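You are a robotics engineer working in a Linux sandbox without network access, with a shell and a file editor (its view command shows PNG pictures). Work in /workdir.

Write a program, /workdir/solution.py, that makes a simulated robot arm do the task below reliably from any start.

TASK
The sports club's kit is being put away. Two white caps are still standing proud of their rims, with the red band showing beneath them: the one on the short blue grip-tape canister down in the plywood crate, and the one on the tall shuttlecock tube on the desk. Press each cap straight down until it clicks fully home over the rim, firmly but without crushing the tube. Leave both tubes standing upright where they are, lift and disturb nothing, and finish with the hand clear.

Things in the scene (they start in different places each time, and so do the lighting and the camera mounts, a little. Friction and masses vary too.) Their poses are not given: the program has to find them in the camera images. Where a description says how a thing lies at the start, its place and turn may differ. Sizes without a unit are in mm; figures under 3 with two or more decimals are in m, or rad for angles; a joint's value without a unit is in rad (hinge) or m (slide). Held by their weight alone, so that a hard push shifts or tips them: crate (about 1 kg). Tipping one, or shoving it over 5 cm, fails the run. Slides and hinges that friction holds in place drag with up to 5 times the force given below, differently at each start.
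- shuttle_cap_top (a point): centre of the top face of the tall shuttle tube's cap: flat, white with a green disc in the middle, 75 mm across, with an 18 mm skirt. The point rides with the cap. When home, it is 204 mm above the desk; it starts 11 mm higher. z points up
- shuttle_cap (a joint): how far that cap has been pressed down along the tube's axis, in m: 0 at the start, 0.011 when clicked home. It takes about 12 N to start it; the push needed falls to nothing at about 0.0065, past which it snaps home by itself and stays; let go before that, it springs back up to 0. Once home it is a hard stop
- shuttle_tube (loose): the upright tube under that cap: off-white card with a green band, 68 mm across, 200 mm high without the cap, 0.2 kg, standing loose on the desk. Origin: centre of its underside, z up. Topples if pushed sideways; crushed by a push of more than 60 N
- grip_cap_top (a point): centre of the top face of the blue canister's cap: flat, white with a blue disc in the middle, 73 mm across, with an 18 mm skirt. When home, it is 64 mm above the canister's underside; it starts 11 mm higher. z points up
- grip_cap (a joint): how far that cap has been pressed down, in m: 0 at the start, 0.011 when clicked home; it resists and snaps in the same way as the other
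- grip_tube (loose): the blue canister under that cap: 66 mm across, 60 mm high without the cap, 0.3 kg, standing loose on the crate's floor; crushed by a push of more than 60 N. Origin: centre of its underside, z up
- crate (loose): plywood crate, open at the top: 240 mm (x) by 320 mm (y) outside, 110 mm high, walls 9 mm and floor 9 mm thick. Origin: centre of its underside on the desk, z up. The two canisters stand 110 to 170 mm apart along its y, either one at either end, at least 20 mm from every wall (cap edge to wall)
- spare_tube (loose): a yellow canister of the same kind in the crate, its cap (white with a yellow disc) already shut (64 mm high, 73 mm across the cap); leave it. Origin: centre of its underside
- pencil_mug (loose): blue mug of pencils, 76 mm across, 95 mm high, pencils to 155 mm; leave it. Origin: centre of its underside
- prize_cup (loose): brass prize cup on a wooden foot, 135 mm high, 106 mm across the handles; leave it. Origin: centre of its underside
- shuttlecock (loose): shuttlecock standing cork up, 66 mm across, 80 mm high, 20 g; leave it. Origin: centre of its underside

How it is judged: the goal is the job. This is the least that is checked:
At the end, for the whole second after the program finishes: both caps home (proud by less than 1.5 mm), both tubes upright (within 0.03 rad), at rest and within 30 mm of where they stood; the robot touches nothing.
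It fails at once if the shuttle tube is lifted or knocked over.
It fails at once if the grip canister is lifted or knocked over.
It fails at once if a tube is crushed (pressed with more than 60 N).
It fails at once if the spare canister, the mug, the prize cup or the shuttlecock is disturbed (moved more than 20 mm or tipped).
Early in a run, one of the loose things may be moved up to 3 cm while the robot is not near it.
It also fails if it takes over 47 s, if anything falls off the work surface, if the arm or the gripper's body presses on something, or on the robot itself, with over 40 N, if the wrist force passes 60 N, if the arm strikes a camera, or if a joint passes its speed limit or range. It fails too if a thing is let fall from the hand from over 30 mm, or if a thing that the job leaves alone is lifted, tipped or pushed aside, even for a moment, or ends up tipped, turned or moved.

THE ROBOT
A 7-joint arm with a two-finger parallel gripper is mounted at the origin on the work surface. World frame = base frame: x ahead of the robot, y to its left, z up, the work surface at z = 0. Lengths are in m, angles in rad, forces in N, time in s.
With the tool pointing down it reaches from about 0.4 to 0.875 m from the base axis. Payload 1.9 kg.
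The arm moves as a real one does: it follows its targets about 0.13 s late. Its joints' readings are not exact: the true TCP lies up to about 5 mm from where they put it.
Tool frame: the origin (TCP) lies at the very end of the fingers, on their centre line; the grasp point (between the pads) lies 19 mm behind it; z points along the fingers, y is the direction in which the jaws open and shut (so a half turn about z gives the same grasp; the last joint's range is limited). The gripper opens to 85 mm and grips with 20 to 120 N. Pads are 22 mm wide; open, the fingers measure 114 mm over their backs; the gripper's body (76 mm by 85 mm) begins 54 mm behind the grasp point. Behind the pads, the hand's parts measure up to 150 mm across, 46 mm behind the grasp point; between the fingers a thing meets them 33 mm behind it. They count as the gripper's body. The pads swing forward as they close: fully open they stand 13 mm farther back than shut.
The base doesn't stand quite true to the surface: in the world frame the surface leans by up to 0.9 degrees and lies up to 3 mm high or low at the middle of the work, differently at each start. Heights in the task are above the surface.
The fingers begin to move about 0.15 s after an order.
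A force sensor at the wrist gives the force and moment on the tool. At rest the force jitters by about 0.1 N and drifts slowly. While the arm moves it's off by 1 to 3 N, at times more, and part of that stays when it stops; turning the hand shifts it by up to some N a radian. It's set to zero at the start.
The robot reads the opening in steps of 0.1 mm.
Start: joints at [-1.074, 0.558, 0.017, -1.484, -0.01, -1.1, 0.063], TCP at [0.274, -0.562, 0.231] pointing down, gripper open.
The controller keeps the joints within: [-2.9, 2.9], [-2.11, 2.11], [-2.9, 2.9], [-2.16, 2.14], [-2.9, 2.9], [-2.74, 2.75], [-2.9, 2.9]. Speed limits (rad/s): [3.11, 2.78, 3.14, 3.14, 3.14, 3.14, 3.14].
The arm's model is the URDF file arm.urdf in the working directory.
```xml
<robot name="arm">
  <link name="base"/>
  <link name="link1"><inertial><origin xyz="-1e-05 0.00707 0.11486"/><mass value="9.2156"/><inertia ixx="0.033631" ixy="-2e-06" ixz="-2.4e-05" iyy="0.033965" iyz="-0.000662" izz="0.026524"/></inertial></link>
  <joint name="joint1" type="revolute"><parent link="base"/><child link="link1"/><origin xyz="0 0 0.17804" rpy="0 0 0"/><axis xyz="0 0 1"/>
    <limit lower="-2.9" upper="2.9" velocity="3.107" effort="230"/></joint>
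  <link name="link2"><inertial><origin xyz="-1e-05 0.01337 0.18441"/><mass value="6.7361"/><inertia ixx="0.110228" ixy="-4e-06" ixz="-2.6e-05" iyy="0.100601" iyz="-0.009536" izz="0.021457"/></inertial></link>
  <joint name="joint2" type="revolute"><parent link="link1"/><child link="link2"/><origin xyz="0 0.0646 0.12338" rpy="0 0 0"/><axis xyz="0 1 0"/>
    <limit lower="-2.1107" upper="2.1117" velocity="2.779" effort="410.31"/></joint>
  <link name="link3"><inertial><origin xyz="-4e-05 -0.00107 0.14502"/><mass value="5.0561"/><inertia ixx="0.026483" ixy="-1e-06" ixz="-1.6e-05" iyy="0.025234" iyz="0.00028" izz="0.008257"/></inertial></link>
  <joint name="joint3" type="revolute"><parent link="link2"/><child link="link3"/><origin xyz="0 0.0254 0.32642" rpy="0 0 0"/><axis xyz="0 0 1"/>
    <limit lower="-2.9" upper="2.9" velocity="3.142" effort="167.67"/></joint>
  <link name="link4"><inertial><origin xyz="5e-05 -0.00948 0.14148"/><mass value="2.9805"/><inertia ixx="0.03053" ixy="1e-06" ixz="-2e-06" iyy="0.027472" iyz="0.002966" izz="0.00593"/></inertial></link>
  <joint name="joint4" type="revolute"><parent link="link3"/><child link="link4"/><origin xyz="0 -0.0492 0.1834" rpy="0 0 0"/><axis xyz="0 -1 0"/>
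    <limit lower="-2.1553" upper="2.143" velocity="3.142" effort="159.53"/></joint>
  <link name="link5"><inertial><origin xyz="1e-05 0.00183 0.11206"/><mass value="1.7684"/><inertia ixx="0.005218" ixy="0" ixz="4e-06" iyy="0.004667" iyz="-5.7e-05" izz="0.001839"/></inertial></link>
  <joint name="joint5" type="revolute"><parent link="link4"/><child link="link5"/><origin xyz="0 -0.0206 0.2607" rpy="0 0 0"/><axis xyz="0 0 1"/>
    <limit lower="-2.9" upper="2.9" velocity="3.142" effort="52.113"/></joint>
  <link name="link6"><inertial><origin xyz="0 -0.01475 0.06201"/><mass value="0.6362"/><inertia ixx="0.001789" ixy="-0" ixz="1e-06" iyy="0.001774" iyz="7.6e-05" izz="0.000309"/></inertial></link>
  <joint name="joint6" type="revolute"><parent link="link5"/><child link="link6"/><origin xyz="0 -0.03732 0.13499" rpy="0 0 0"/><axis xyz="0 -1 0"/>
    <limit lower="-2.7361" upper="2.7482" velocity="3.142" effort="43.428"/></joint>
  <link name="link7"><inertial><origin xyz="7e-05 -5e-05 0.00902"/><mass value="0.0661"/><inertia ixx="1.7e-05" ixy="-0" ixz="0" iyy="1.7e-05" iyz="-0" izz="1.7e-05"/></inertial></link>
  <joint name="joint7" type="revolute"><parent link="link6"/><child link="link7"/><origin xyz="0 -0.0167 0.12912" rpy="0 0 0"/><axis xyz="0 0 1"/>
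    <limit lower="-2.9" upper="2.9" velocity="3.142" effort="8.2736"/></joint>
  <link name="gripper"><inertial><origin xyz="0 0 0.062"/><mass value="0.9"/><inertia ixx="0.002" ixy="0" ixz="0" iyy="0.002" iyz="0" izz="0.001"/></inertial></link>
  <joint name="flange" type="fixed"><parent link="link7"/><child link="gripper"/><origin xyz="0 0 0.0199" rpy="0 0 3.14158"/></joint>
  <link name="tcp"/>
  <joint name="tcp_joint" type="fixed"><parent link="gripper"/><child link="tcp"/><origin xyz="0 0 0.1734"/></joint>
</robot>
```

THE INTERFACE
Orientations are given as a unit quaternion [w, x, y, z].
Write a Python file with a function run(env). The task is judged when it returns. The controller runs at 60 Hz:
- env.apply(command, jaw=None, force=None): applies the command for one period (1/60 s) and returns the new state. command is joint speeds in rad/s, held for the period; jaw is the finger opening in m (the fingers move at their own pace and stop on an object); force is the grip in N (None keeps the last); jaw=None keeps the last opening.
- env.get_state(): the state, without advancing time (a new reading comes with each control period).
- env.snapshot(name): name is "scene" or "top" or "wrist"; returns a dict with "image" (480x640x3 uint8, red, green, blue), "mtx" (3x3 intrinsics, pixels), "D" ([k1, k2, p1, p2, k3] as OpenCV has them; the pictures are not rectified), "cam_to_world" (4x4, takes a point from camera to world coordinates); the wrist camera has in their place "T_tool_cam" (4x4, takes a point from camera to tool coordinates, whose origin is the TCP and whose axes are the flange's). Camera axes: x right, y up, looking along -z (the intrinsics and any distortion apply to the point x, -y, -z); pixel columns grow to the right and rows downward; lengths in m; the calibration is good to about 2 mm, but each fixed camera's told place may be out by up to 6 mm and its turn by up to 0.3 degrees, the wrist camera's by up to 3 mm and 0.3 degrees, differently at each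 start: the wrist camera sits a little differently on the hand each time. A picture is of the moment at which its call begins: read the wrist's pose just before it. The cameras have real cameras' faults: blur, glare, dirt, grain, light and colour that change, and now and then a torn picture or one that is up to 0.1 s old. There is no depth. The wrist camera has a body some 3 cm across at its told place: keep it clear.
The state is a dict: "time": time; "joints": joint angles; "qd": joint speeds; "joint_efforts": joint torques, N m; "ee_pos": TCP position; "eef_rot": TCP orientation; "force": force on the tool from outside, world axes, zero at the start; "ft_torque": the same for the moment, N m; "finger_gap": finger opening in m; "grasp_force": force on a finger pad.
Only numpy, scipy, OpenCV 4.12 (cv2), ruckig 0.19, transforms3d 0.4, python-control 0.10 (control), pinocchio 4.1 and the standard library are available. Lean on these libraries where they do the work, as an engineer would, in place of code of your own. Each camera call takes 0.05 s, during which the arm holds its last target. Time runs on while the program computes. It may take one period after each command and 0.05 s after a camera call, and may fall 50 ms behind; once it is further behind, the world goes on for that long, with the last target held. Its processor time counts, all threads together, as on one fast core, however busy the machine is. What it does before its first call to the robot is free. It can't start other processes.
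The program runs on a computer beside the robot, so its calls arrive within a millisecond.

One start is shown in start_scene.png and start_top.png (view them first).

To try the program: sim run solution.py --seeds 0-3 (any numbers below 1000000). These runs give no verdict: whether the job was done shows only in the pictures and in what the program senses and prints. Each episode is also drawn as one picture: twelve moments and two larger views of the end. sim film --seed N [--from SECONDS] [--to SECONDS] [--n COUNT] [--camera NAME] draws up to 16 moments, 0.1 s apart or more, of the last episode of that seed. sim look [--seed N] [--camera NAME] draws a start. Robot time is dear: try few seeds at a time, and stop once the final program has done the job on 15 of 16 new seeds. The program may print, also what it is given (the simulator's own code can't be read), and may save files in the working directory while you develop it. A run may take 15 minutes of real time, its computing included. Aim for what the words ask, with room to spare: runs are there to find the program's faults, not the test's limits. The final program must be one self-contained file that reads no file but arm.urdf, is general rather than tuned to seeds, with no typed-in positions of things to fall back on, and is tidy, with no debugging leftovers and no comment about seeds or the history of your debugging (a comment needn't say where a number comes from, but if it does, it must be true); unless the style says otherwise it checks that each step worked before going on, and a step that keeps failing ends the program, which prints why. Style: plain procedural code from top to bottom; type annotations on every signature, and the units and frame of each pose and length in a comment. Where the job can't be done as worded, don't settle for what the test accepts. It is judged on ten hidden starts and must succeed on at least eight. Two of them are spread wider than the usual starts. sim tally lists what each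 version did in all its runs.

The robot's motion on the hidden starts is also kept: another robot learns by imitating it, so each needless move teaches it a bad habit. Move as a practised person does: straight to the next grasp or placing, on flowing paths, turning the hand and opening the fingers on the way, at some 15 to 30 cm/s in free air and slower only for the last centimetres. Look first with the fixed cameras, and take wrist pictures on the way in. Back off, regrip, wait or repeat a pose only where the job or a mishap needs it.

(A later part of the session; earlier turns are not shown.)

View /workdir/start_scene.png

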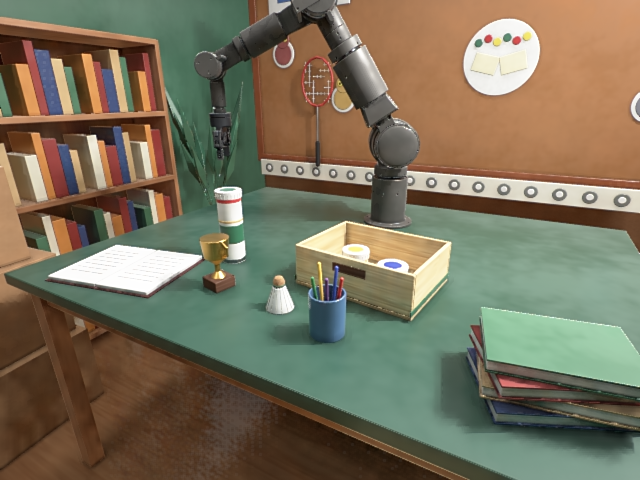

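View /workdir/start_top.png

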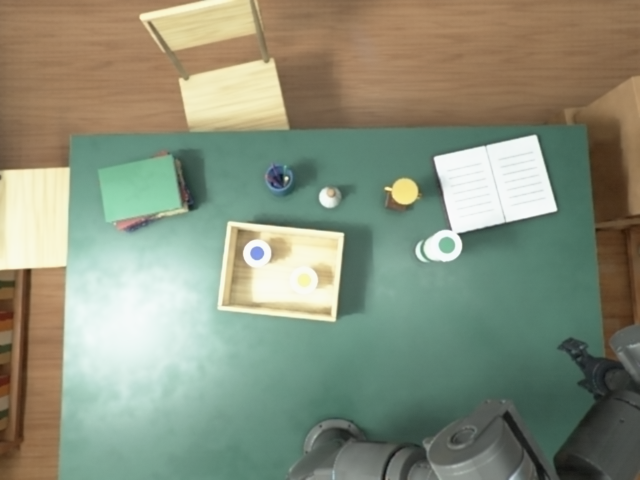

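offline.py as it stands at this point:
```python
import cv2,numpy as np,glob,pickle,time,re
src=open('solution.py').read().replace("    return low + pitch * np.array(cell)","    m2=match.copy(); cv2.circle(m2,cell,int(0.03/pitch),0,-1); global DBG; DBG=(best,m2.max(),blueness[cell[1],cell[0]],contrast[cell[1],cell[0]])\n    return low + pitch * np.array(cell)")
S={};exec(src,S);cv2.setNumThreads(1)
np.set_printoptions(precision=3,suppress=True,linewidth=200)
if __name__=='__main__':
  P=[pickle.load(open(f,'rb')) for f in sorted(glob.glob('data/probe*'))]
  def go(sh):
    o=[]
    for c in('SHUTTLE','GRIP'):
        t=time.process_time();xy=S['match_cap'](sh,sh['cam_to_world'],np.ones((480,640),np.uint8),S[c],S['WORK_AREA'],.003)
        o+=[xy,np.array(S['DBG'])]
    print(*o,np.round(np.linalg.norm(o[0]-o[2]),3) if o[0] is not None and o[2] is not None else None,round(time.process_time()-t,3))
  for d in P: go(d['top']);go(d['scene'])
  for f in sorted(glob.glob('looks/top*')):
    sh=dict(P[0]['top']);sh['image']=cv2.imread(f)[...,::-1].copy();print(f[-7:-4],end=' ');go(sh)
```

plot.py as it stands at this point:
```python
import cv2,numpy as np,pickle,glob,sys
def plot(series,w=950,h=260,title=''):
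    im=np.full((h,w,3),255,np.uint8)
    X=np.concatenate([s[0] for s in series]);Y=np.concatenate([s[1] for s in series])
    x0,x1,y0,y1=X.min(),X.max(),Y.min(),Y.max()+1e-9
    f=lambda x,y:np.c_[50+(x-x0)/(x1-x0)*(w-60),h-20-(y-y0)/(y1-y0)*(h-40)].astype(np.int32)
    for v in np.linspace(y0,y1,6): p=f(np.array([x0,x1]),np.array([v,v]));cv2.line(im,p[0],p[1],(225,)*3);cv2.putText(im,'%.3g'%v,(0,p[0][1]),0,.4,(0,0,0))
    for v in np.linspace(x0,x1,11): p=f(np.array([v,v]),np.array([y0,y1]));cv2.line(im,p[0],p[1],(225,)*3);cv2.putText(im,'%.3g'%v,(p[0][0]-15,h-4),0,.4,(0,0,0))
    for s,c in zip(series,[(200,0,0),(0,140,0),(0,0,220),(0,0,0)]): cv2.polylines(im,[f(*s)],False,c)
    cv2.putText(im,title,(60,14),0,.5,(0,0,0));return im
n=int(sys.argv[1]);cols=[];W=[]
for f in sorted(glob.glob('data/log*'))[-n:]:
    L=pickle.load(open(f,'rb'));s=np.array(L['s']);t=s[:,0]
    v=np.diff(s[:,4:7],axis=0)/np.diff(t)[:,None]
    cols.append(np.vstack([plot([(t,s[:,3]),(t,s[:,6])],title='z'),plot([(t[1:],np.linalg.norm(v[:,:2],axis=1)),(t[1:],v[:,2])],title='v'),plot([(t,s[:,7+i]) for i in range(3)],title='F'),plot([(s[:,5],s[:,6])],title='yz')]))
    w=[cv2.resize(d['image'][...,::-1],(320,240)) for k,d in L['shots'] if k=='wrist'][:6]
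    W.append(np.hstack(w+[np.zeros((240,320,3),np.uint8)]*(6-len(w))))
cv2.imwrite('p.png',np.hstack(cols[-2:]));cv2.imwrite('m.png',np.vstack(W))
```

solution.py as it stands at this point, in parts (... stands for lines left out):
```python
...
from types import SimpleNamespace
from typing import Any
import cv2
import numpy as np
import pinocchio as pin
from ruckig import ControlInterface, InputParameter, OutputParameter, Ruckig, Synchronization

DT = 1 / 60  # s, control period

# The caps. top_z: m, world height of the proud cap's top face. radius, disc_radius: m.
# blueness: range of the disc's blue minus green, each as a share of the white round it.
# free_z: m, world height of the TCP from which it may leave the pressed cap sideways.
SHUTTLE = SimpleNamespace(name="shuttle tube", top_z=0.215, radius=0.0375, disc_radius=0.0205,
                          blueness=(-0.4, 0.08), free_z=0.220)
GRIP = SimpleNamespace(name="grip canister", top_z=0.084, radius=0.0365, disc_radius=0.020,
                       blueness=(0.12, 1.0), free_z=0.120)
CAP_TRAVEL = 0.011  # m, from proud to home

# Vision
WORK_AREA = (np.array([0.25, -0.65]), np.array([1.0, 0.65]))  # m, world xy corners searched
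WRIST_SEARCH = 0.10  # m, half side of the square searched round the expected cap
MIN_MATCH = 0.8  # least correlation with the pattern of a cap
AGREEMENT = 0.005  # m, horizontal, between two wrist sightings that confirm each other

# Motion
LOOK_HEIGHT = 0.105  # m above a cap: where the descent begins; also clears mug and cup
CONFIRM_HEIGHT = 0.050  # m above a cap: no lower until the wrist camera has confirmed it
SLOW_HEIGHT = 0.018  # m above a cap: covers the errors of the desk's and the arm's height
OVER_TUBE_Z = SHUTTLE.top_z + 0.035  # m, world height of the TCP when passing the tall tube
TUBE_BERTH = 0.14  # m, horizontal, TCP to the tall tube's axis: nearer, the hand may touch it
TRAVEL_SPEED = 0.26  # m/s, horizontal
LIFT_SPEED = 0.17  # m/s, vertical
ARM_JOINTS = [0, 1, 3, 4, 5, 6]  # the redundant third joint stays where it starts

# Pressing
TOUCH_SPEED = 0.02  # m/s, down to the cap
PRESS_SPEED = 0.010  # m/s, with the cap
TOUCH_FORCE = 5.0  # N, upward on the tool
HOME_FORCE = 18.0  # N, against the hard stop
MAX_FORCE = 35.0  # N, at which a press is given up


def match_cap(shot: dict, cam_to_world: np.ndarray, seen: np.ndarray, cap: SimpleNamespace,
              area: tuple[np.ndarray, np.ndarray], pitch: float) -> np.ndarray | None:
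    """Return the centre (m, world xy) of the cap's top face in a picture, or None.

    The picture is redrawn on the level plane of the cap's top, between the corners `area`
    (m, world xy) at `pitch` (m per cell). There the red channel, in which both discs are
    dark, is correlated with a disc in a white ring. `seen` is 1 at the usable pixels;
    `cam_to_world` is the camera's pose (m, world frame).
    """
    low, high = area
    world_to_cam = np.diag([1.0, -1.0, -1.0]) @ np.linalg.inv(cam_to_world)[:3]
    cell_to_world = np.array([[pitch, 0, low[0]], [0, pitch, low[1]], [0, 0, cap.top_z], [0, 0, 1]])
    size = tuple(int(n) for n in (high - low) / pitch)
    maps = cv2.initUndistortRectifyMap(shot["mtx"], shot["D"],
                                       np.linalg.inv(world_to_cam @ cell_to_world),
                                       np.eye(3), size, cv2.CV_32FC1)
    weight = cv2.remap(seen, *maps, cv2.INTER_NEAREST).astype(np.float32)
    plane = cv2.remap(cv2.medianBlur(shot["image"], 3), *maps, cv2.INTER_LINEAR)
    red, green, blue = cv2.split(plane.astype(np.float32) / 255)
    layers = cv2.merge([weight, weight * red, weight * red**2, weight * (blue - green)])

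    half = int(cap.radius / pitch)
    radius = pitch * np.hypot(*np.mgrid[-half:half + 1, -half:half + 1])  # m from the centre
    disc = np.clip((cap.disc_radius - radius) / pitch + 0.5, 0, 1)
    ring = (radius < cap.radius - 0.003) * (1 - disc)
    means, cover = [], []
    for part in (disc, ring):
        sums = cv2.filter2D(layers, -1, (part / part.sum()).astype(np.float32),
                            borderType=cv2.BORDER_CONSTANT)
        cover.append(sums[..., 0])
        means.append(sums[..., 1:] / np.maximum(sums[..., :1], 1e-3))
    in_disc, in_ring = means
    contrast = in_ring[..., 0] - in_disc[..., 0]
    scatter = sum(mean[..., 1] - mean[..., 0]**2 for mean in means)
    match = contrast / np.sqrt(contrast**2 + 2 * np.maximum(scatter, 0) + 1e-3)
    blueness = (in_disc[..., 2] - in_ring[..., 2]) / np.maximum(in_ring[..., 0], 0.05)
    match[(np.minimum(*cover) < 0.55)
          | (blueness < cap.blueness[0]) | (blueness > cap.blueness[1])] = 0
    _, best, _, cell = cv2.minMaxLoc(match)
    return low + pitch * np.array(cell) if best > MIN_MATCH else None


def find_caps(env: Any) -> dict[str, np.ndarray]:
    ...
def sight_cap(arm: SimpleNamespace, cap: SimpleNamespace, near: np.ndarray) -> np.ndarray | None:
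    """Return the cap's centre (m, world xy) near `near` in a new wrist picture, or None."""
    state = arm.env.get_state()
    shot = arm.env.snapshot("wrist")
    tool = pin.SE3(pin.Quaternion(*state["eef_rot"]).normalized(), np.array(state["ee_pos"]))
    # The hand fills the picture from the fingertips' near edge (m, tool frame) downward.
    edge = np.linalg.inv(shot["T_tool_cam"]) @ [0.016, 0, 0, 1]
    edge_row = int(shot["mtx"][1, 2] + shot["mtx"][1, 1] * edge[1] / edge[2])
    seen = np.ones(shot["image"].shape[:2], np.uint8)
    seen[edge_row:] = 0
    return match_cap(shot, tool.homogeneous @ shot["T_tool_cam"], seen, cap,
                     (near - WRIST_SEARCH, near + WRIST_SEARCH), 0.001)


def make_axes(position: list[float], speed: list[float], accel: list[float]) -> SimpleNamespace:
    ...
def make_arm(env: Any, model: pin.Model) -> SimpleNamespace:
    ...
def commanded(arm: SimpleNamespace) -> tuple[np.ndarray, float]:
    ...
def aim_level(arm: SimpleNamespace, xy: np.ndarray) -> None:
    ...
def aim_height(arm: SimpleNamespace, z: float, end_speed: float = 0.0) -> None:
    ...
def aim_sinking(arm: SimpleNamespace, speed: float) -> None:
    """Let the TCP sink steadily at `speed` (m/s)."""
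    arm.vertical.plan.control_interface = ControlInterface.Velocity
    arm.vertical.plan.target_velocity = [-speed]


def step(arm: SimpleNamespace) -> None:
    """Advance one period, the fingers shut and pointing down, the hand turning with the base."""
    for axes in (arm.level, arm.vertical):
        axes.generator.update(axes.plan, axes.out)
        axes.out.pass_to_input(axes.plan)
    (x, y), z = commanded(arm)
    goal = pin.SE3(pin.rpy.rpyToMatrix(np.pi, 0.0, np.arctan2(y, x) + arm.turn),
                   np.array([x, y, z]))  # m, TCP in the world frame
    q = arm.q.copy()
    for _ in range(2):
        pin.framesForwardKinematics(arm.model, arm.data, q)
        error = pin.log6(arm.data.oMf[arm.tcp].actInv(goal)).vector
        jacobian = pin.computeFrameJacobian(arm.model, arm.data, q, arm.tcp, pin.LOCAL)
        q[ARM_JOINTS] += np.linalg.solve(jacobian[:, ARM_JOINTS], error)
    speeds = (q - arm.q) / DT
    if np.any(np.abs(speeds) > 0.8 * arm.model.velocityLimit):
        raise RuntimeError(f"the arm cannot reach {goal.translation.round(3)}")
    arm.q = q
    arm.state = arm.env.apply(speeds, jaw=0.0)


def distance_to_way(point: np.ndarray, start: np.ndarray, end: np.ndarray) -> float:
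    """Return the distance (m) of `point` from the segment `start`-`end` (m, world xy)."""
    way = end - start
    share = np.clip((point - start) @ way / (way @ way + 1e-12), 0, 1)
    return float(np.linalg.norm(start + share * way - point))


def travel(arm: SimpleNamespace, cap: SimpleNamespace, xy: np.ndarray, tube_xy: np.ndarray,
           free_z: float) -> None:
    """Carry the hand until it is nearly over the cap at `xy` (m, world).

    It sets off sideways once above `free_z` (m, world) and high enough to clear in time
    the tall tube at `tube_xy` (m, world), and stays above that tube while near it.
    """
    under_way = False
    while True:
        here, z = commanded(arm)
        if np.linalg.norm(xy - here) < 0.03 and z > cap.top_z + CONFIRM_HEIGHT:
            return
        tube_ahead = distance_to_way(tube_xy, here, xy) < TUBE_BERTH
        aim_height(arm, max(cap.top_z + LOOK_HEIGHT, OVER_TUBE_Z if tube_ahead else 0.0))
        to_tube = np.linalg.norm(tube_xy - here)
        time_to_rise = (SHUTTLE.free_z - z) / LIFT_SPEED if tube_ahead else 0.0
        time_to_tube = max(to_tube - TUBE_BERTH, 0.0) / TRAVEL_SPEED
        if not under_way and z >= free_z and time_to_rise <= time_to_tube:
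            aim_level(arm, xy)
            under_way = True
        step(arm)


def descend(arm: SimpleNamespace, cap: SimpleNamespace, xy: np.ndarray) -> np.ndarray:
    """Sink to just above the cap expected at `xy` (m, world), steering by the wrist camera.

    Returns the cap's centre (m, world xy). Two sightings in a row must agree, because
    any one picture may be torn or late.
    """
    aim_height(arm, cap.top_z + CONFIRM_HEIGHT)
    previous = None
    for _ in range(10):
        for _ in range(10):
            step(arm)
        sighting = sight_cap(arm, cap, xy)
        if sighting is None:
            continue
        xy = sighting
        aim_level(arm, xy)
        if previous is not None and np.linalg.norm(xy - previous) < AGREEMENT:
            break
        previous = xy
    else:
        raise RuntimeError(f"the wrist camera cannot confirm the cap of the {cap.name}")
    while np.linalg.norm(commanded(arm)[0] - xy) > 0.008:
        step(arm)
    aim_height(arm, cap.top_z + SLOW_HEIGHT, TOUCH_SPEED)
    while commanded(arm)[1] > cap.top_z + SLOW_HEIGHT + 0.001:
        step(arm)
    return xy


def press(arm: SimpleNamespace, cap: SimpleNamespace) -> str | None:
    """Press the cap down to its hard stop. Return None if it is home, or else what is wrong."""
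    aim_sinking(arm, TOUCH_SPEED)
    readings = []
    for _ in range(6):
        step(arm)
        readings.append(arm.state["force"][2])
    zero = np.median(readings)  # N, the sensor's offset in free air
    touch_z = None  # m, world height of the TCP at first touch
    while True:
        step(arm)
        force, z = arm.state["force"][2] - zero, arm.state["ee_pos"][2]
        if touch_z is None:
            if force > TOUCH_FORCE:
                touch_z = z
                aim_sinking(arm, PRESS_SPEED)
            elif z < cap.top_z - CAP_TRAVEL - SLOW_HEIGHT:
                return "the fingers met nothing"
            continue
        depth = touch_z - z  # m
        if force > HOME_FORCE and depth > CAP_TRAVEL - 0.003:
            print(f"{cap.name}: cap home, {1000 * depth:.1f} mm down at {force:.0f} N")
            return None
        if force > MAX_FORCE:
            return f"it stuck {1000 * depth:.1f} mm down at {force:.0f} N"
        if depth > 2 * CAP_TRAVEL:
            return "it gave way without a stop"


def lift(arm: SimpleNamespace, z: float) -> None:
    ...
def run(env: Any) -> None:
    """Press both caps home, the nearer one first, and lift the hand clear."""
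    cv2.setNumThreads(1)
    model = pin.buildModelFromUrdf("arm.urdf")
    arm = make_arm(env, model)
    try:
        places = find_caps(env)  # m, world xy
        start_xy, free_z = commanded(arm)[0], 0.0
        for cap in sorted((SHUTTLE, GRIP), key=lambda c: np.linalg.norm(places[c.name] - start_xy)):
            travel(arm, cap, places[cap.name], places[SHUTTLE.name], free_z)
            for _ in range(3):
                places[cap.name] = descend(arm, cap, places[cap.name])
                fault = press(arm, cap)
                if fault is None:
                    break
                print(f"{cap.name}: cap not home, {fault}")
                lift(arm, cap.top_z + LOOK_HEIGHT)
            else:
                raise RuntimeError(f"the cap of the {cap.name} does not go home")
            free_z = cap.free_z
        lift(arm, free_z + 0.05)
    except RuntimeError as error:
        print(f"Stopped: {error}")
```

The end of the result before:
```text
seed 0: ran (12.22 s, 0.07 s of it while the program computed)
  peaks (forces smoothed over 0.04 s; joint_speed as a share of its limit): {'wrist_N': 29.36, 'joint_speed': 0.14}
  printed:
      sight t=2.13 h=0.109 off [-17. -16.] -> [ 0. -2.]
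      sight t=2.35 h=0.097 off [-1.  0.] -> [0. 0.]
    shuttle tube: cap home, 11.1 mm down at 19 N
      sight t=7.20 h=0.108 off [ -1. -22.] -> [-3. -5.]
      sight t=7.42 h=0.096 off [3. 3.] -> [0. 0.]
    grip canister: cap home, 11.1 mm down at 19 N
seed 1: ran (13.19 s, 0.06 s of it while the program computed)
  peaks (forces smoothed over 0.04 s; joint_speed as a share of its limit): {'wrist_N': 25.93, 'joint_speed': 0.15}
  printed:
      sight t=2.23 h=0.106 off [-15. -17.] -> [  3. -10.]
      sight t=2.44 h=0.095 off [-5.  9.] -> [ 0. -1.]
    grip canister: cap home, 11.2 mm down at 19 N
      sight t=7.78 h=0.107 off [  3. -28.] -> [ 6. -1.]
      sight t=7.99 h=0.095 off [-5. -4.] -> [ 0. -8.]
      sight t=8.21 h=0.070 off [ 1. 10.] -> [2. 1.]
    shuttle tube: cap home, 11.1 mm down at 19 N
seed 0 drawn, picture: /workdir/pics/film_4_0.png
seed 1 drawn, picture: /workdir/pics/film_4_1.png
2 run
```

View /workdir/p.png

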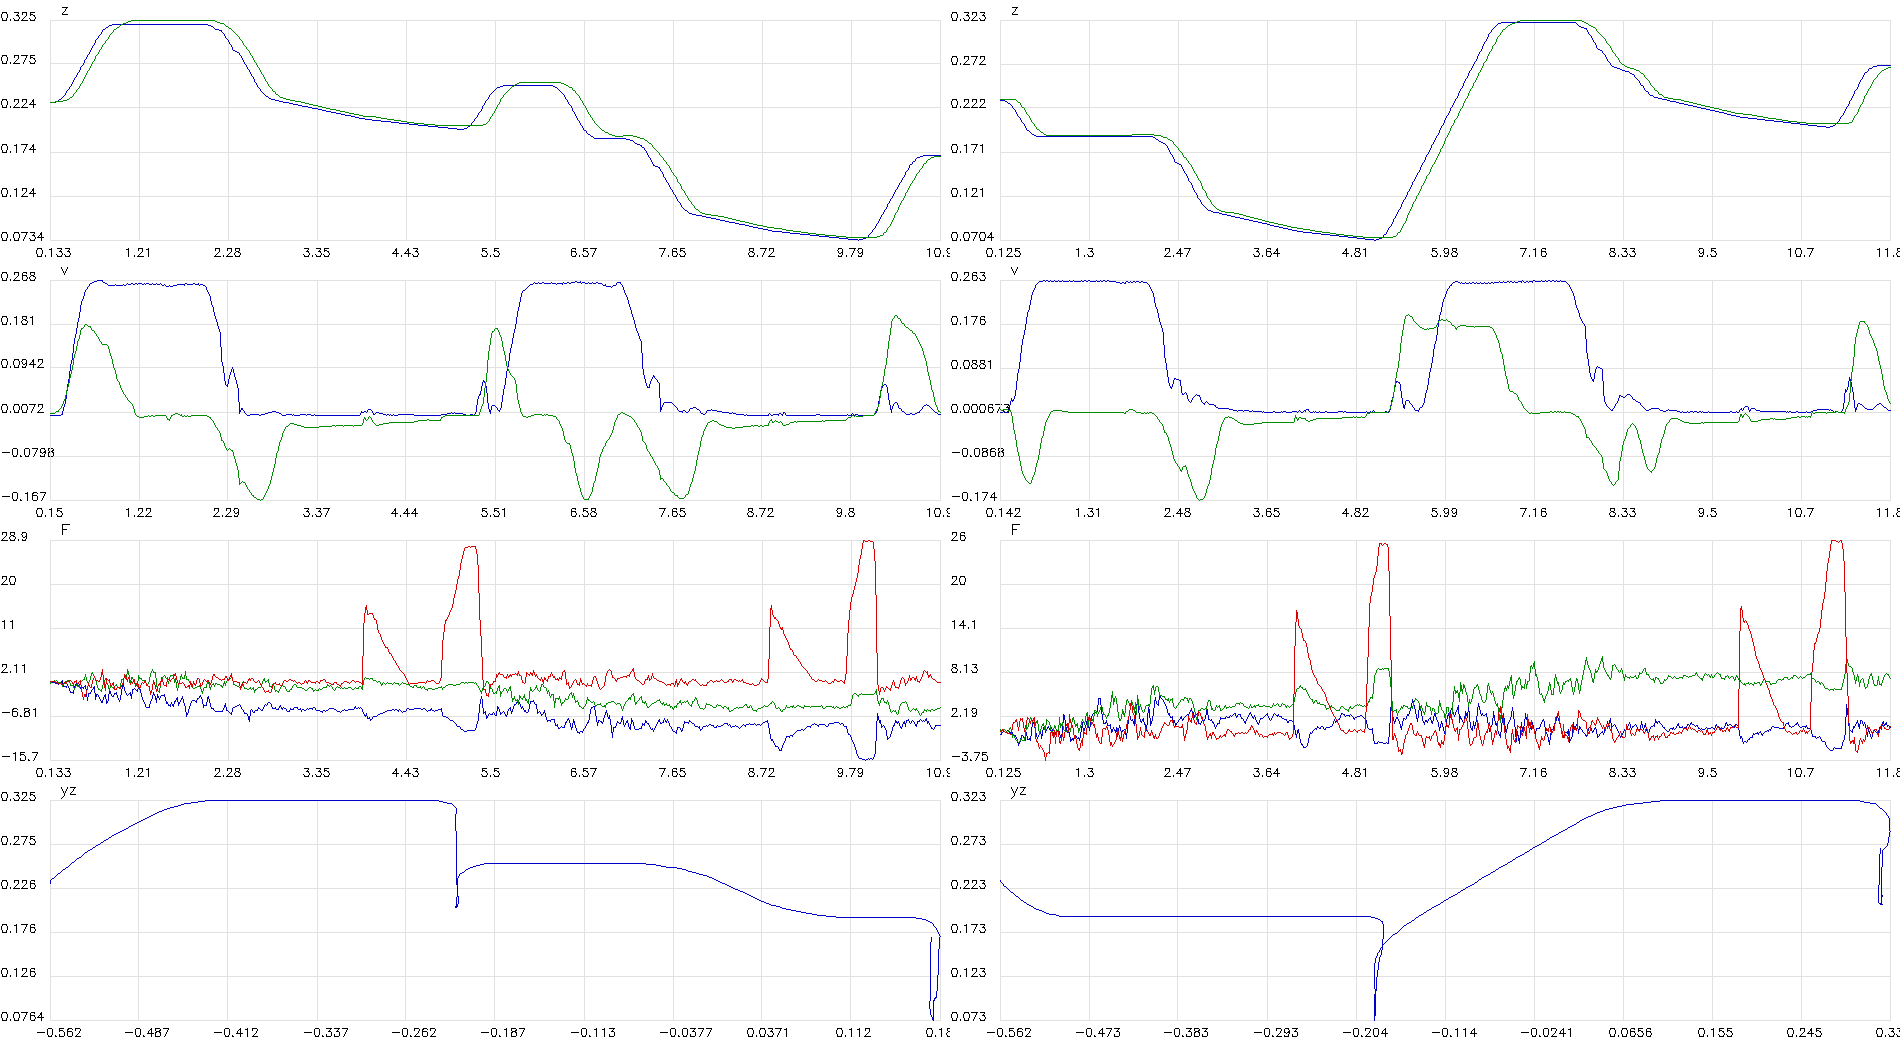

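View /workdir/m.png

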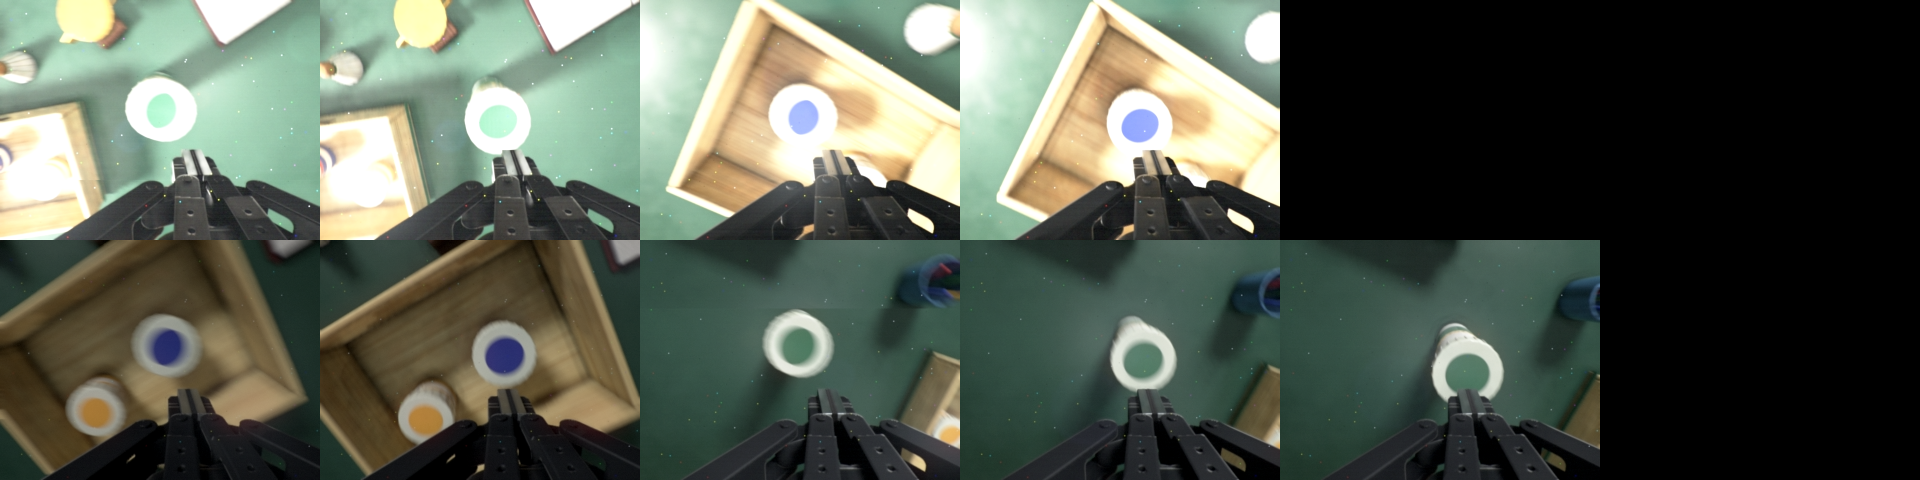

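```bash
cd /workdir; cat > det.py <<'E'
import numpy as np,pickle,glob,sys
np.set_printoptions(precision=1,suppress=True,linewidth=200)
f=sorted(glob.glob('data/log*'))[int(sys.argv[1])]
s=np.array(pickle.load(open(f,'rb'))['s'])
a,b=float(sys.argv[2]),float(sys.argv[3])
k=s[(s[:,0]>a)&(s[:,0]<b)]
for r in k[::2]: print('%.2f'%r[0],1000*(r[4:6]-r[1:3]),'z %.1f %.1f'%(1000*r[3],1000*r[6]),r[7:10]-k[:5,7:10].mean(0))
E
python det.py 0 3.6 5.7
```

View /workdir/pics/film_4_0.png

```text
3.62 [0.7 0.8] z 217.9 221.2 [-0.   0.  -0.2]
3.65 [0.7 0.8] z 217.2 220.5 [-0.1  0.   0. ]
3.68 [0.7 0.8] z 216.6 219.8 [0.2 0.  0.5]
3.72 [0.7 0.8] z 215.9 219.2 [ 0.  -0.   0.4]
3.75 [0.7 0.8] z 215.2 218.5 [0.3 0.1 0.2]
3.78 [0.7 0.8] z 214.6 217.8 [ 0.3 -0.2  0.7]
3.82 [0.7 0.9] z 213.9 217.1 [0.8 0.1 0.3]
3.85 [0.7 0.9] z 213.2 216.5 [ 0.6 -0.   0.5]
3.88 [0.7 0.8] z 212.6 215.8 [0.7 0.3 0.3]
3.92 [0.6 0.6] z 211.9 215.2 [-0.5  1.4 11.4]
3.95 [0.8 0.3] z 211.3 215.0 [-0.5  1.9 15.9]
3.98 [1.  0.1] z 210.9 214.8 [-1.3  1.8 14.4]
4.02 [ 1.3 -0.1] z 210.5 214.6 [-1.6  2.  14.3]
4.05 [ 1.4 -0.1] z 210.2 214.3 [-1.2  1.5 13. ]
4.08 [ 1.2 -0.1] z 209.9 213.7 [-0.9  1.1 11.4]
4.12 [ 1.  -0.1] z 209.5 213.1 [-0.5  1.1 10. ]
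4.15 [ 0.9 -0. ] z 209.2 212.5 [-0.3  1.1  8.4]
4.18 [0.8 0. ] z 208.9 211.9 [-0.1  0.8  7.5]
4.22 [0.8 0. ] z 208.5 211.4 [0.1 0.9 6.9]
4.25 [0.8 0. ] z 208.2 211.0 [0.1 0.8 5.9]
4.28 [0.7 0.1] z 207.9 210.5 [0.2 1.  4.8]
4.32 [0.7 0.1] z 207.5 210.1 [0.3 1.  4. ]
4.35 [0.6 0.1] z 207.2 209.6 [0.3 0.6 2.9]
4.38 [0.6 0.1] z 206.9 209.2 [-0.3  1.   2.3]
4.42 [0.5 0.1] z 206.5 208.7 [-0.1  0.8  1.6]
4.45 [0.4 0.1] z 206.2 208.3 [0.6 0.8 0.4]
4.48 [0.4 0.1] z 205.9 207.8 [0.3 0.3 0. ]
4.52 [0.3 0.1] z 205.5 207.4 [0.3 0.2 0.1]
4.55 [0.3 0.1] z 205.2 207.0 [0.6 0.5 0.1]
4.58 [0.3 0.1] z 204.9 206.7 [0.4 0.1 0.3]
4.62 [0.3 0.1] z 204.5 206.4 [ 0.3 -0.1  0.3]
4.65 [0.3 0.1] z 204.2 206.0 [0.5 0.1 0.3]
4.68 [0.3 0. ] z 203.9 205.8 [-0.  -0.4  0.7]
4.72 [0.3 0.1] z 203.5 205.5 [ 0.1 -0.1  0.5]
4.75 [0.4 0. ] z 203.2 205.2 [ 0.1 -0.3  0.7]
4.78 [0.4 0. ] z 202.9 204.8 [ 0.1 -0.1  0.2]
4.82 [0.4 0.1] z 202.5 204.5 [0.3 0.  0.2]
4.85 [0.4 0.1] z 202.2 204.2 [0.5 0.2 1.5]
4.88 [ 0.4 -0. ] z 201.9 204.1 [-1.1  0.1  9.6]
4.92 [ 0.5 -0. ] z 201.5 204.1 [-1.4  0.5 13. ]
4.95 [ 0.6 -0.1] z 201.2 204.1 [-1.7  0.7 14.4]
4.98 [ 0.8 -0.1] z 200.9 204.1 [-1.9  0.7 15.7]
5.02 [ 1.  -0.2] z 200.5 204.1 [-2.4  0.6 17.9]
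5.05 [ 1.1 -0.3] z 200.2 204.1 [-3.   0.8 21. ]
5.08 [ 1.2 -0.3] z 200.0 204.1 [-3.3  1.  23.8]
5.12 [ 1.4 -0.4] z 200.3 204.0 [-4.   1.1 26.5]
5.15 [ 1.5 -0.4] z 201.3 204.0 [-4.2  1.  27.6]
5.18 [ 1.5 -0.4] z 203.2 204.0 [-3.9  1.2 27.8]
5.22 [ 1.5 -0.4] z 206.0 204.0 [-3.9  1.1 27.9]
5.25 [ 1.5 -0.4] z 209.7 204.0 [-4.   1.  27.8]
5.28 [ 1.3 -0.3] z 214.2 204.0 [-2.3  0.4 25.8]
5.32 [0.2 0.1] z 219.3 204.1 [ 1.  -0.1 14.4]
5.35 [-1.3  0.6] z 224.7 204.5 [ 1.9 -0.3  2.7]
5.38 [-3.5  1.1] z 230.1 205.7 [-0.2  0.5 -1.2]
5.42 [-4.9  1. ] z 235.3 208.5 [-0.8  1.2 -2.5]
5.45 [-5.2 -0.2] z 239.9 213.0 [-0.7 -0.1 -0.1]
5.48 [-4.6 -2.3] z 243.6 218.4 [-0.3 -1.1  0.5]
5.52 [-4.  -5.3] z 246.4 224.1 [-0.8 -1.2  2. ]
5.55 [-3.7 -8.9] z 248.4 229.8 [0.3 0.6 2.3]
5.58 [ -3.4 -13. ] z 249.5 235.0 [-0.6 -0.9  1.9]
5.62 [ -3.  -16.7] z 249.9 239.6 [-0.4 -0.2  1.4]
5.65 [ -2.5 -20.1] z 250.0 243.3 [-0.6 -0.9  2. ]
5.68 [ -1.8 -23.2] z 250.0 246.2 [0.8 0.3 2. ]
```

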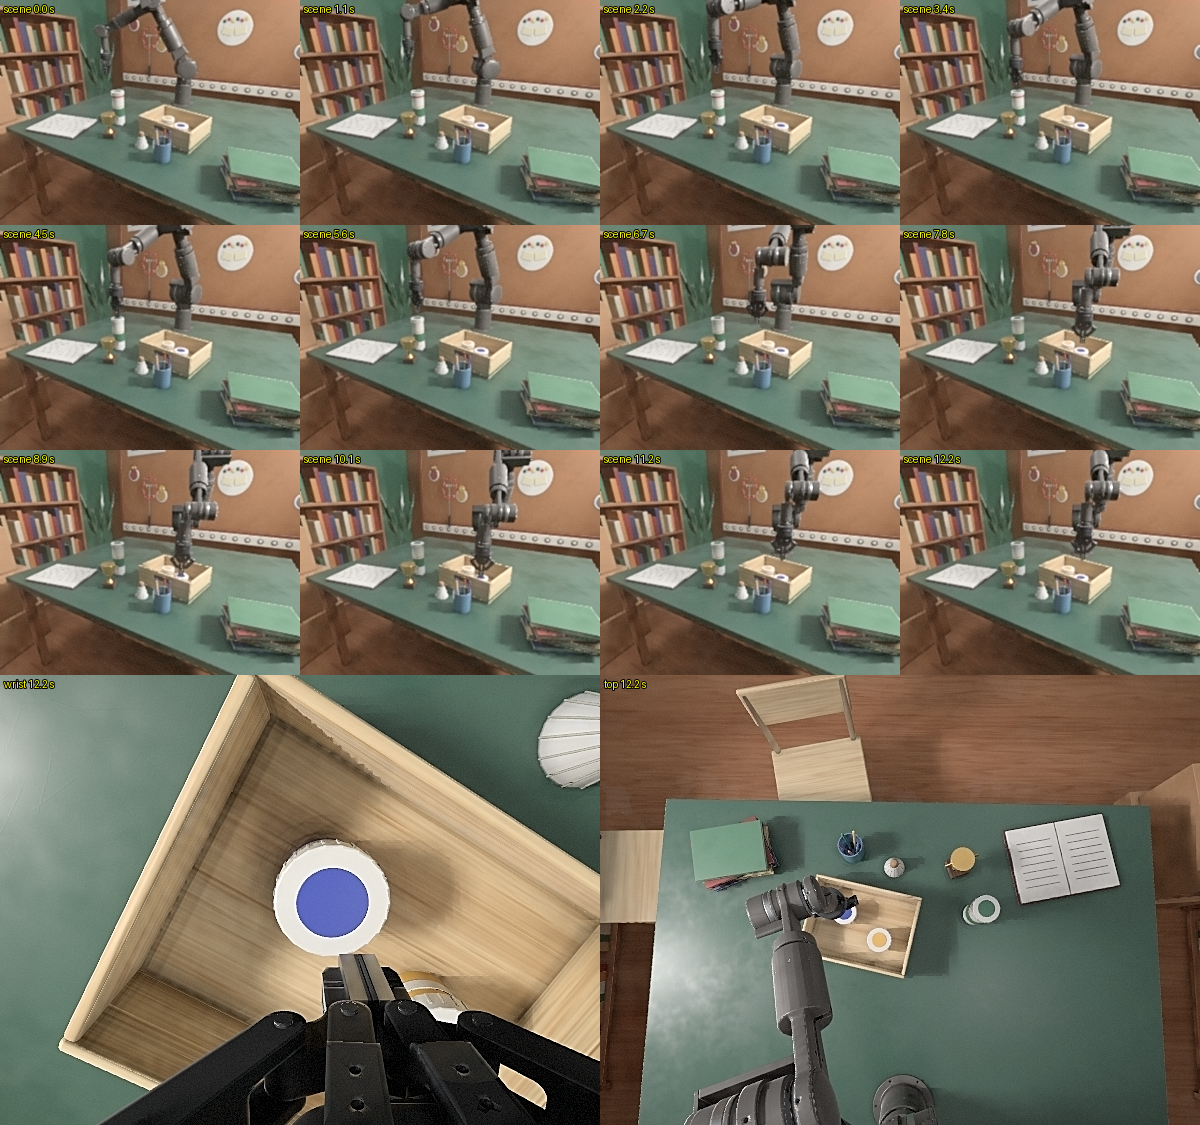

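```bash
cd /workdir; python - <<'E'
import numpy as np,pinocchio as pin,pickle,glob
m=pin.buildModelFromUrdf('arm.urdf');d=m.createData();f=m.getFrameId('tcp');J=[0,1,3,4,5,6]
for r in(.36,.39,.42,.45,.5,.8,.83):
  o=[]
  for z,tl in((.06,0),(.06,1),(.32,0)):
    q=np.array([0,.558,.017,-1.484,0,-1.1,.06]);t=tl*max(0,.45-r)/.322
    g=pin.SE3(pin.rpy.rpyToMatrix(np.pi,t,0.01),np.array([r,0,z]))
    for _ in range(60):
        pin.framesForwardKinematics(m,d,q);q[J]+=.3*np.linalg.solve(pin.computeFrameJacobian(m,d,q,f,pin.LOCAL)[:,J],pin.log6(d.oMf[f].actInv(g)).vector)
    o.append(round(q[3],3))
  print(r,o)
w=pickle.load(open(sorted(glob.glob('data/probe*'))[0],'rb'))['w2'];T=w['T_tool_cam'];K=w['mtx']
for u,v in[(355,298),(398,298),(336,313),(425,313),(335,350),(435,350),(290,358),(480,358),(85,480),(640,440)]:
    ray=T[:3,:3]@[(u-K[0,2])/K[0,0],-(v-K[1,2])/K[1,1],-1];print(u,v,(T[:3,3]+ray*(0.011-T[0,3])/ray[0]).round(3))
E
```

```text
0.36 [np.float64(-2.349), np.float64(-2.123), np.float64(-2.014)]
0.39 [np.float64(-2.274), np.float64(-2.119), np.float64(-1.953)]
0.42 [np.float64(-2.197), np.float64(-2.118), np.float64(-1.889)]
0.45 [np.float64(-2.12), np.float64(-2.12), np.float64(-1.822)]
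0.5 [np.float64(-1.987), np.float64(-1.987), np.float64(-1.702)]
0.8 [np.float64(-0.973), np.float64(-0.973), np.float64(-0.58)]
0.83 [np.float64(-0.816), np.float64(-0.816), np.float64(-0.287)]
355 298 [ 0.011 -0.009 -0.006]
398 298 [ 0.011  0.006 -0.006]
336 313 [ 0.011 -0.015 -0.018]
425 313 [ 0.011  0.013 -0.018]
335 350 [ 0.011 -0.016 -0.04 ]
435 350 [ 0.011  0.01  -0.04 ]
290 358 [ 0.011 -0.028 -0.044]
480 358 [ 0.011  0.021 -0.044]
85 480 [ 0.011 -0.06  -0.083]
640 440 [ 0.011  0.041 -0.073]
```

```bash
cd /workdir; python - <<'E'
s=open('solution.py').read()
def R(a,b):
    global s
    assert s.count(a)==1,a
    s=s.replace(a,b)
R("# free_z: m, world height of the TCP from which it may leave the pressed cap sideways.","# way_out: m, how far the TCP rises from the pressed cap before it may move sideways.")
R("free_z=0.220)","way_out=0.012)");R("free_z=0.120)","way_out=0.045)")
R("""that confirm each other
""","""that confirm each other
# m, tool frame: one side of the shut hand's outline as the wrist camera sees it, with a margin
HAND_OUTLINE = np.array([[0.015, 0.018, -0.003], [0.015, 0.019, -0.036],
                         [0.015, 0.032, -0.039], [0.015, 0.090, -0.100]])
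""")
R("""where it starts
""","""where it starts
UPRIGHT_REACH = 0.45  # m from the base axis: nearer, the hand leans to spare the elbow's range
HAND_LENGTH = 0.322  # m, from the sixth joint's axis to the TCP
""")
R("TOUCH_SPEED = 0.02  # m/s, down to the cap","TOUCH_SPEED = 0.025  # m/s, onto the cap and off it again")
R("PRESS_SPEED = 0.010","PRESS_SPEED = 0.011")
R("MAX_FORCE = 35.0","MAX_FORCE = 30.0")
R("match[(np.minimum(*cover) < 0.55)\n","match[(cover[0] < 0.25) | (cover[1] < 0.45)\n")
a=s.index("    # The hand fills");b=s.index("    return match_cap(shot, tool")
s=s[:a]+'''    outline = np.vstack([HAND_OUTLINE[::-1] * [1, -1, 1], HAND_OUTLINE])  # m, tool frame
    in_camera = (outline - shot["T_tool_cam"][:3, 3]) @ shot["T_tool_cam"][:3, :3] * [1, -1, -1]
    pixels = (in_camera / in_camera[:, 2:]) @ shot["mtx"][:2].T
    seen = np.ones(shot["image"].shape[:2], np.uint8)
    cv2.fillPoly(seen, [pixels.astype(np.int32)], 0)
'''+s[b:]
R("""    goal = pin.SE3(pin.rpy.rpyToMatrix(np.pi, 0.0, np.arctan2(y, x) + arm.turn),
""","""    lean = max(UPRIGHT_REACH - np.hypot(x, y), 0.0) / HAND_LENGTH
    goal = pin.SE3(pin.rpy.rpyToMatrix(np.pi, lean, np.arctan2(y, x) + arm.turn),
""")
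R("""    if np.any(np.abs(speeds) > 0.8 * arm.model.velocityLimit):
""","""    if (np.any(np.abs(speeds) > 0.8 * arm.model.velocityLimit)
            or np.any(np.abs(q) > arm.model.upperPositionLimit)):
""")
a=s.index("def travel(");b=s.index("def press(")
s=s[:a]+'''def travel(arm: SimpleNamespace, cap: SimpleNamespace, xy: np.ndarray, tube_xy: np.ndarray,
           free_z: float) -> None:
    """Carry the hand until it is nearly over the cap at `xy` (m, world).

    It sets off sideways once above `free_z` (m, world) and high enough to clear in time
    the tall tube at `tube_xy` (m, world), and stays above that tube while near it.
    """
    under_way = False
    while True:
        here, z = commanded(arm)
        to_go = np.linalg.norm(xy - here)  # m
        if to_go < 0.03 and z > cap.top_z + CONFIRM_HEIGHT:
            return
        tube_ahead = distance_to_way(tube_xy, here, xy) < TUBE_BERTH
        cruise_z = max(cap.top_z + LOOK_HEIGHT, OVER_TUBE_Z if tube_ahead else 0.0)
        if z > cruise_z + 0.002:
            aim_sinking(arm, min((z - cruise_z) * TRAVEL_SPEED / to_go, LIFT_SPEED))
        else:
            aim_height(arm, cruise_z)
        time_to_rise = (SHUTTLE.top_z - z) / LIFT_SPEED if tube_ahead else 0.0
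        time_to_tube = max(np.linalg.norm(tube_xy - here) - TUBE_BERTH, 0.0) / TRAVEL_SPEED
        if not under_way and z >= free_z and time_to_rise <= time_to_tube:
            aim_level(arm, xy)
            under_way = True
        step(arm)


def descend(arm: SimpleNamespace, cap: SimpleNamespace, xy: np.ndarray) -> np.ndarray:
    """Sink to just above the cap expected at `xy` (m, world), steering by the wrist camera.

    Returns the cap's centre (m, world xy). Two sightings in a row must agree, because
    any one picture may be torn or late.
    """
    aim_height(arm, cap.top_z + CONFIRM_HEIGHT)
    previous, misses, periods = None, 0, 15
    for _ in range(12):
        for _ in range(periods):
            step(arm)
        periods = 7
        sighting = sight_cap(arm, cap, xy)
        if sighting is None:
            misses += 1
            if misses == 2:  # the fingers may hide it: draw back toward the base and up
                aim_level(arm, xy - 0.03 * xy / np.linalg.norm(xy))
                aim_height(arm, cap.top_z + LOOK_HEIGHT)
                periods = 25
            continue
        xy, misses = sighting, 0
        aim_level(arm, xy)
        aim_height(arm, cap.top_z + CONFIRM_HEIGHT)
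        if previous is not None and np.linalg.norm(xy - previous) < AGREEMENT:
            break
        previous = xy
    else:
        raise RuntimeError(f"the wrist camera cannot confirm the cap of the {cap.name}")
    while np.linalg.norm(commanded(arm)[0] - xy) > 0.015:
        step(arm)
    aim_height(arm, cap.top_z + SLOW_HEIGHT, TOUCH_SPEED)
    while commanded(arm)[1] > cap.top_z + SLOW_HEIGHT + 0.001:
        step(arm)
    return xy


def force_offset(arm: SimpleNamespace) -> float:
    """Return the wrist's upward force reading (N) over the next periods, in free air."""
    readings = []
    for _ in range(6):
        step(arm)
        readings.append(arm.state["force"][2])
    return float(np.median(readings))


'''+s[b:]
R('''def press(arm: SimpleNamespace, cap: SimpleNamespace) -> str | None:
    """Press the cap down to its hard stop. Return None if it is home, or else what is wrong."""
    aim_sinking(arm, TOUCH_SPEED)
    readings = []
    for _ in range(6):
        step(arm)
        readings.append(arm.state["force"][2])
    zero = np.median(readings)  # N, the sensor's offset in free air
''','''def press(arm: SimpleNamespace, cap: SimpleNamespace, zero: float) -> str | None:
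    """Press the sinking fingers on until the cap is at its hard stop.

    `zero` is the force reading (N) in free air. Returns None if the cap has gone its full
    travel and then stood firm, or else what is wrong.
    """
''')
R('''def lift(''','''def ease_off(arm: SimpleNamespace, zero: float) -> None:
    """Unload the cap slowly, lest the fingers drag it. `zero`: force reading (N) in free air."""
    aim_sinking(arm, -TOUCH_SPEED)
    for _ in range(60):
        step(arm)
        if arm.state["force"][2] - zero < 2 * TOUCH_FORCE:
            return


def lift(''')
R("                fault = press(arm, cap)\n","""                aim_sinking(arm, TOUCH_SPEED)
                zero = force_offset(arm)
                fault = press(arm, cap, zero)
                ease_off(arm, zero)
""")
R("free_z = cap.free_z","free_z = commanded(arm)[1] + cap.way_out  # m, world")
R("commanded(arm)[0], 0.0\n","commanded(arm)[0], 0.0  # m, world\n")
R('''sink steadily at `speed` (m/s)."""''','''sink steadily at `speed` (m/s; it rises if negative)."""''')
open('solution.py','w').write(s)
E
cat > occl.py <<'E'
import offline as o,numpy as np,pickle,glob,cv2,sys,pinocchio as pin
from types import SimpleNamespace as N
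S=o.S
for f in sorted(glob.glob('data/log*'))[-int(sys.argv[1]):]:
    L=pickle.load(open(f,'rb'));W=[d for k,d in L['shots'] if k=='wrist']
    for (st,name,near,r),sh in zip(L['sight'],W):
        cap=S['SHUTTLE'] if name[0]=='s' else S['GRIP']
        env=N(get_state=lambda:st,snapshot=lambda n:sh)
        x=S['sight_cap'](N(env=env),cap,near);print(name[:4],None if x is None or r is None else 1000*(x-r),np.array(S['DBG']))
E
python occl.py 2; cat solution.py wrap.txt > dev.py; sim run dev.py --seeds 145,134 ; python plot.py 2
```

View /workdir/p.png

```text
shut [0. 0.] [ 0.856  0.561 -0.113  0.221]
shut [0. 0.] [ 0.944  0.518 -0.119  0.226]
grip [0. 0.] [0.911 0.    0.228 0.294]
grip [0. 0.] [0.951 0.    0.312 0.378]
grip [0. 0.] [0.916 0.    0.4   0.338]
grip [0. 0.] [0.922 0.    0.427 0.401]
shut [0. 0.] [ 0.927  0.725 -0.051  0.454]
shut [0. 0.] [ 0.91   0.662 -0.035  0.431]
shut [0. 0.] [ 0.938  0.677 -0.033  0.474]
seed 145: ran (12.72 s, 0.32 s of it while the program computed)
  peaks (forces smoothed over 0.04 s; joint_speed as a share of its limit): {'wrist_N': 39.98, 'joint_speed': 0.2}
  printed:
      sight t=1.98 h=0.105 off [-8. -4.] -> [-2. -7.]
      sight t=2.25 h=0.089 off [4. 5.] -> [1. 0.]
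    shuttle tube: cap home, 11.0 mm down at 18 N
      sight t=7.48 h=0.108 off [ 8. -9.] -> [ 1. -6.]
      sight t=7.65 h=0.087 off [3. 6.] -> [0. 1.]
    grip canister: cap home, 11.2 mm down at 20 N
seed 134: ran (12.92 s, 0.16 s of it while the program computed)
  peaks (forces smoothed over 0.04 s; joint_speed as a share of its limit): {'wrist_N': 30.41, 'joint_speed': 0.17}
  printed:
      sight t=2.99 h=0.102 off [-8. -9.] -> [10.  2.]
      sight t=3.16 h=0.084 off [-10.  -2.] -> [0. 0.]
    grip canister: cap home, 11.1 mm down at 20 N
      sight t=7.74 h=0.103 off [ -3. -11.] -> [7. 5.]
      sight t=7.91 h=0.088 off [-4. -6.] -> [0. 0.]
    shuttle tube: cap home, 11.1 mm down at 18 N
seed 134 drawn, picture: /workdir/pics/film_6_134.png
seed 145 drawn, picture: /workdir/pics/film_6_145.png
2 run
```

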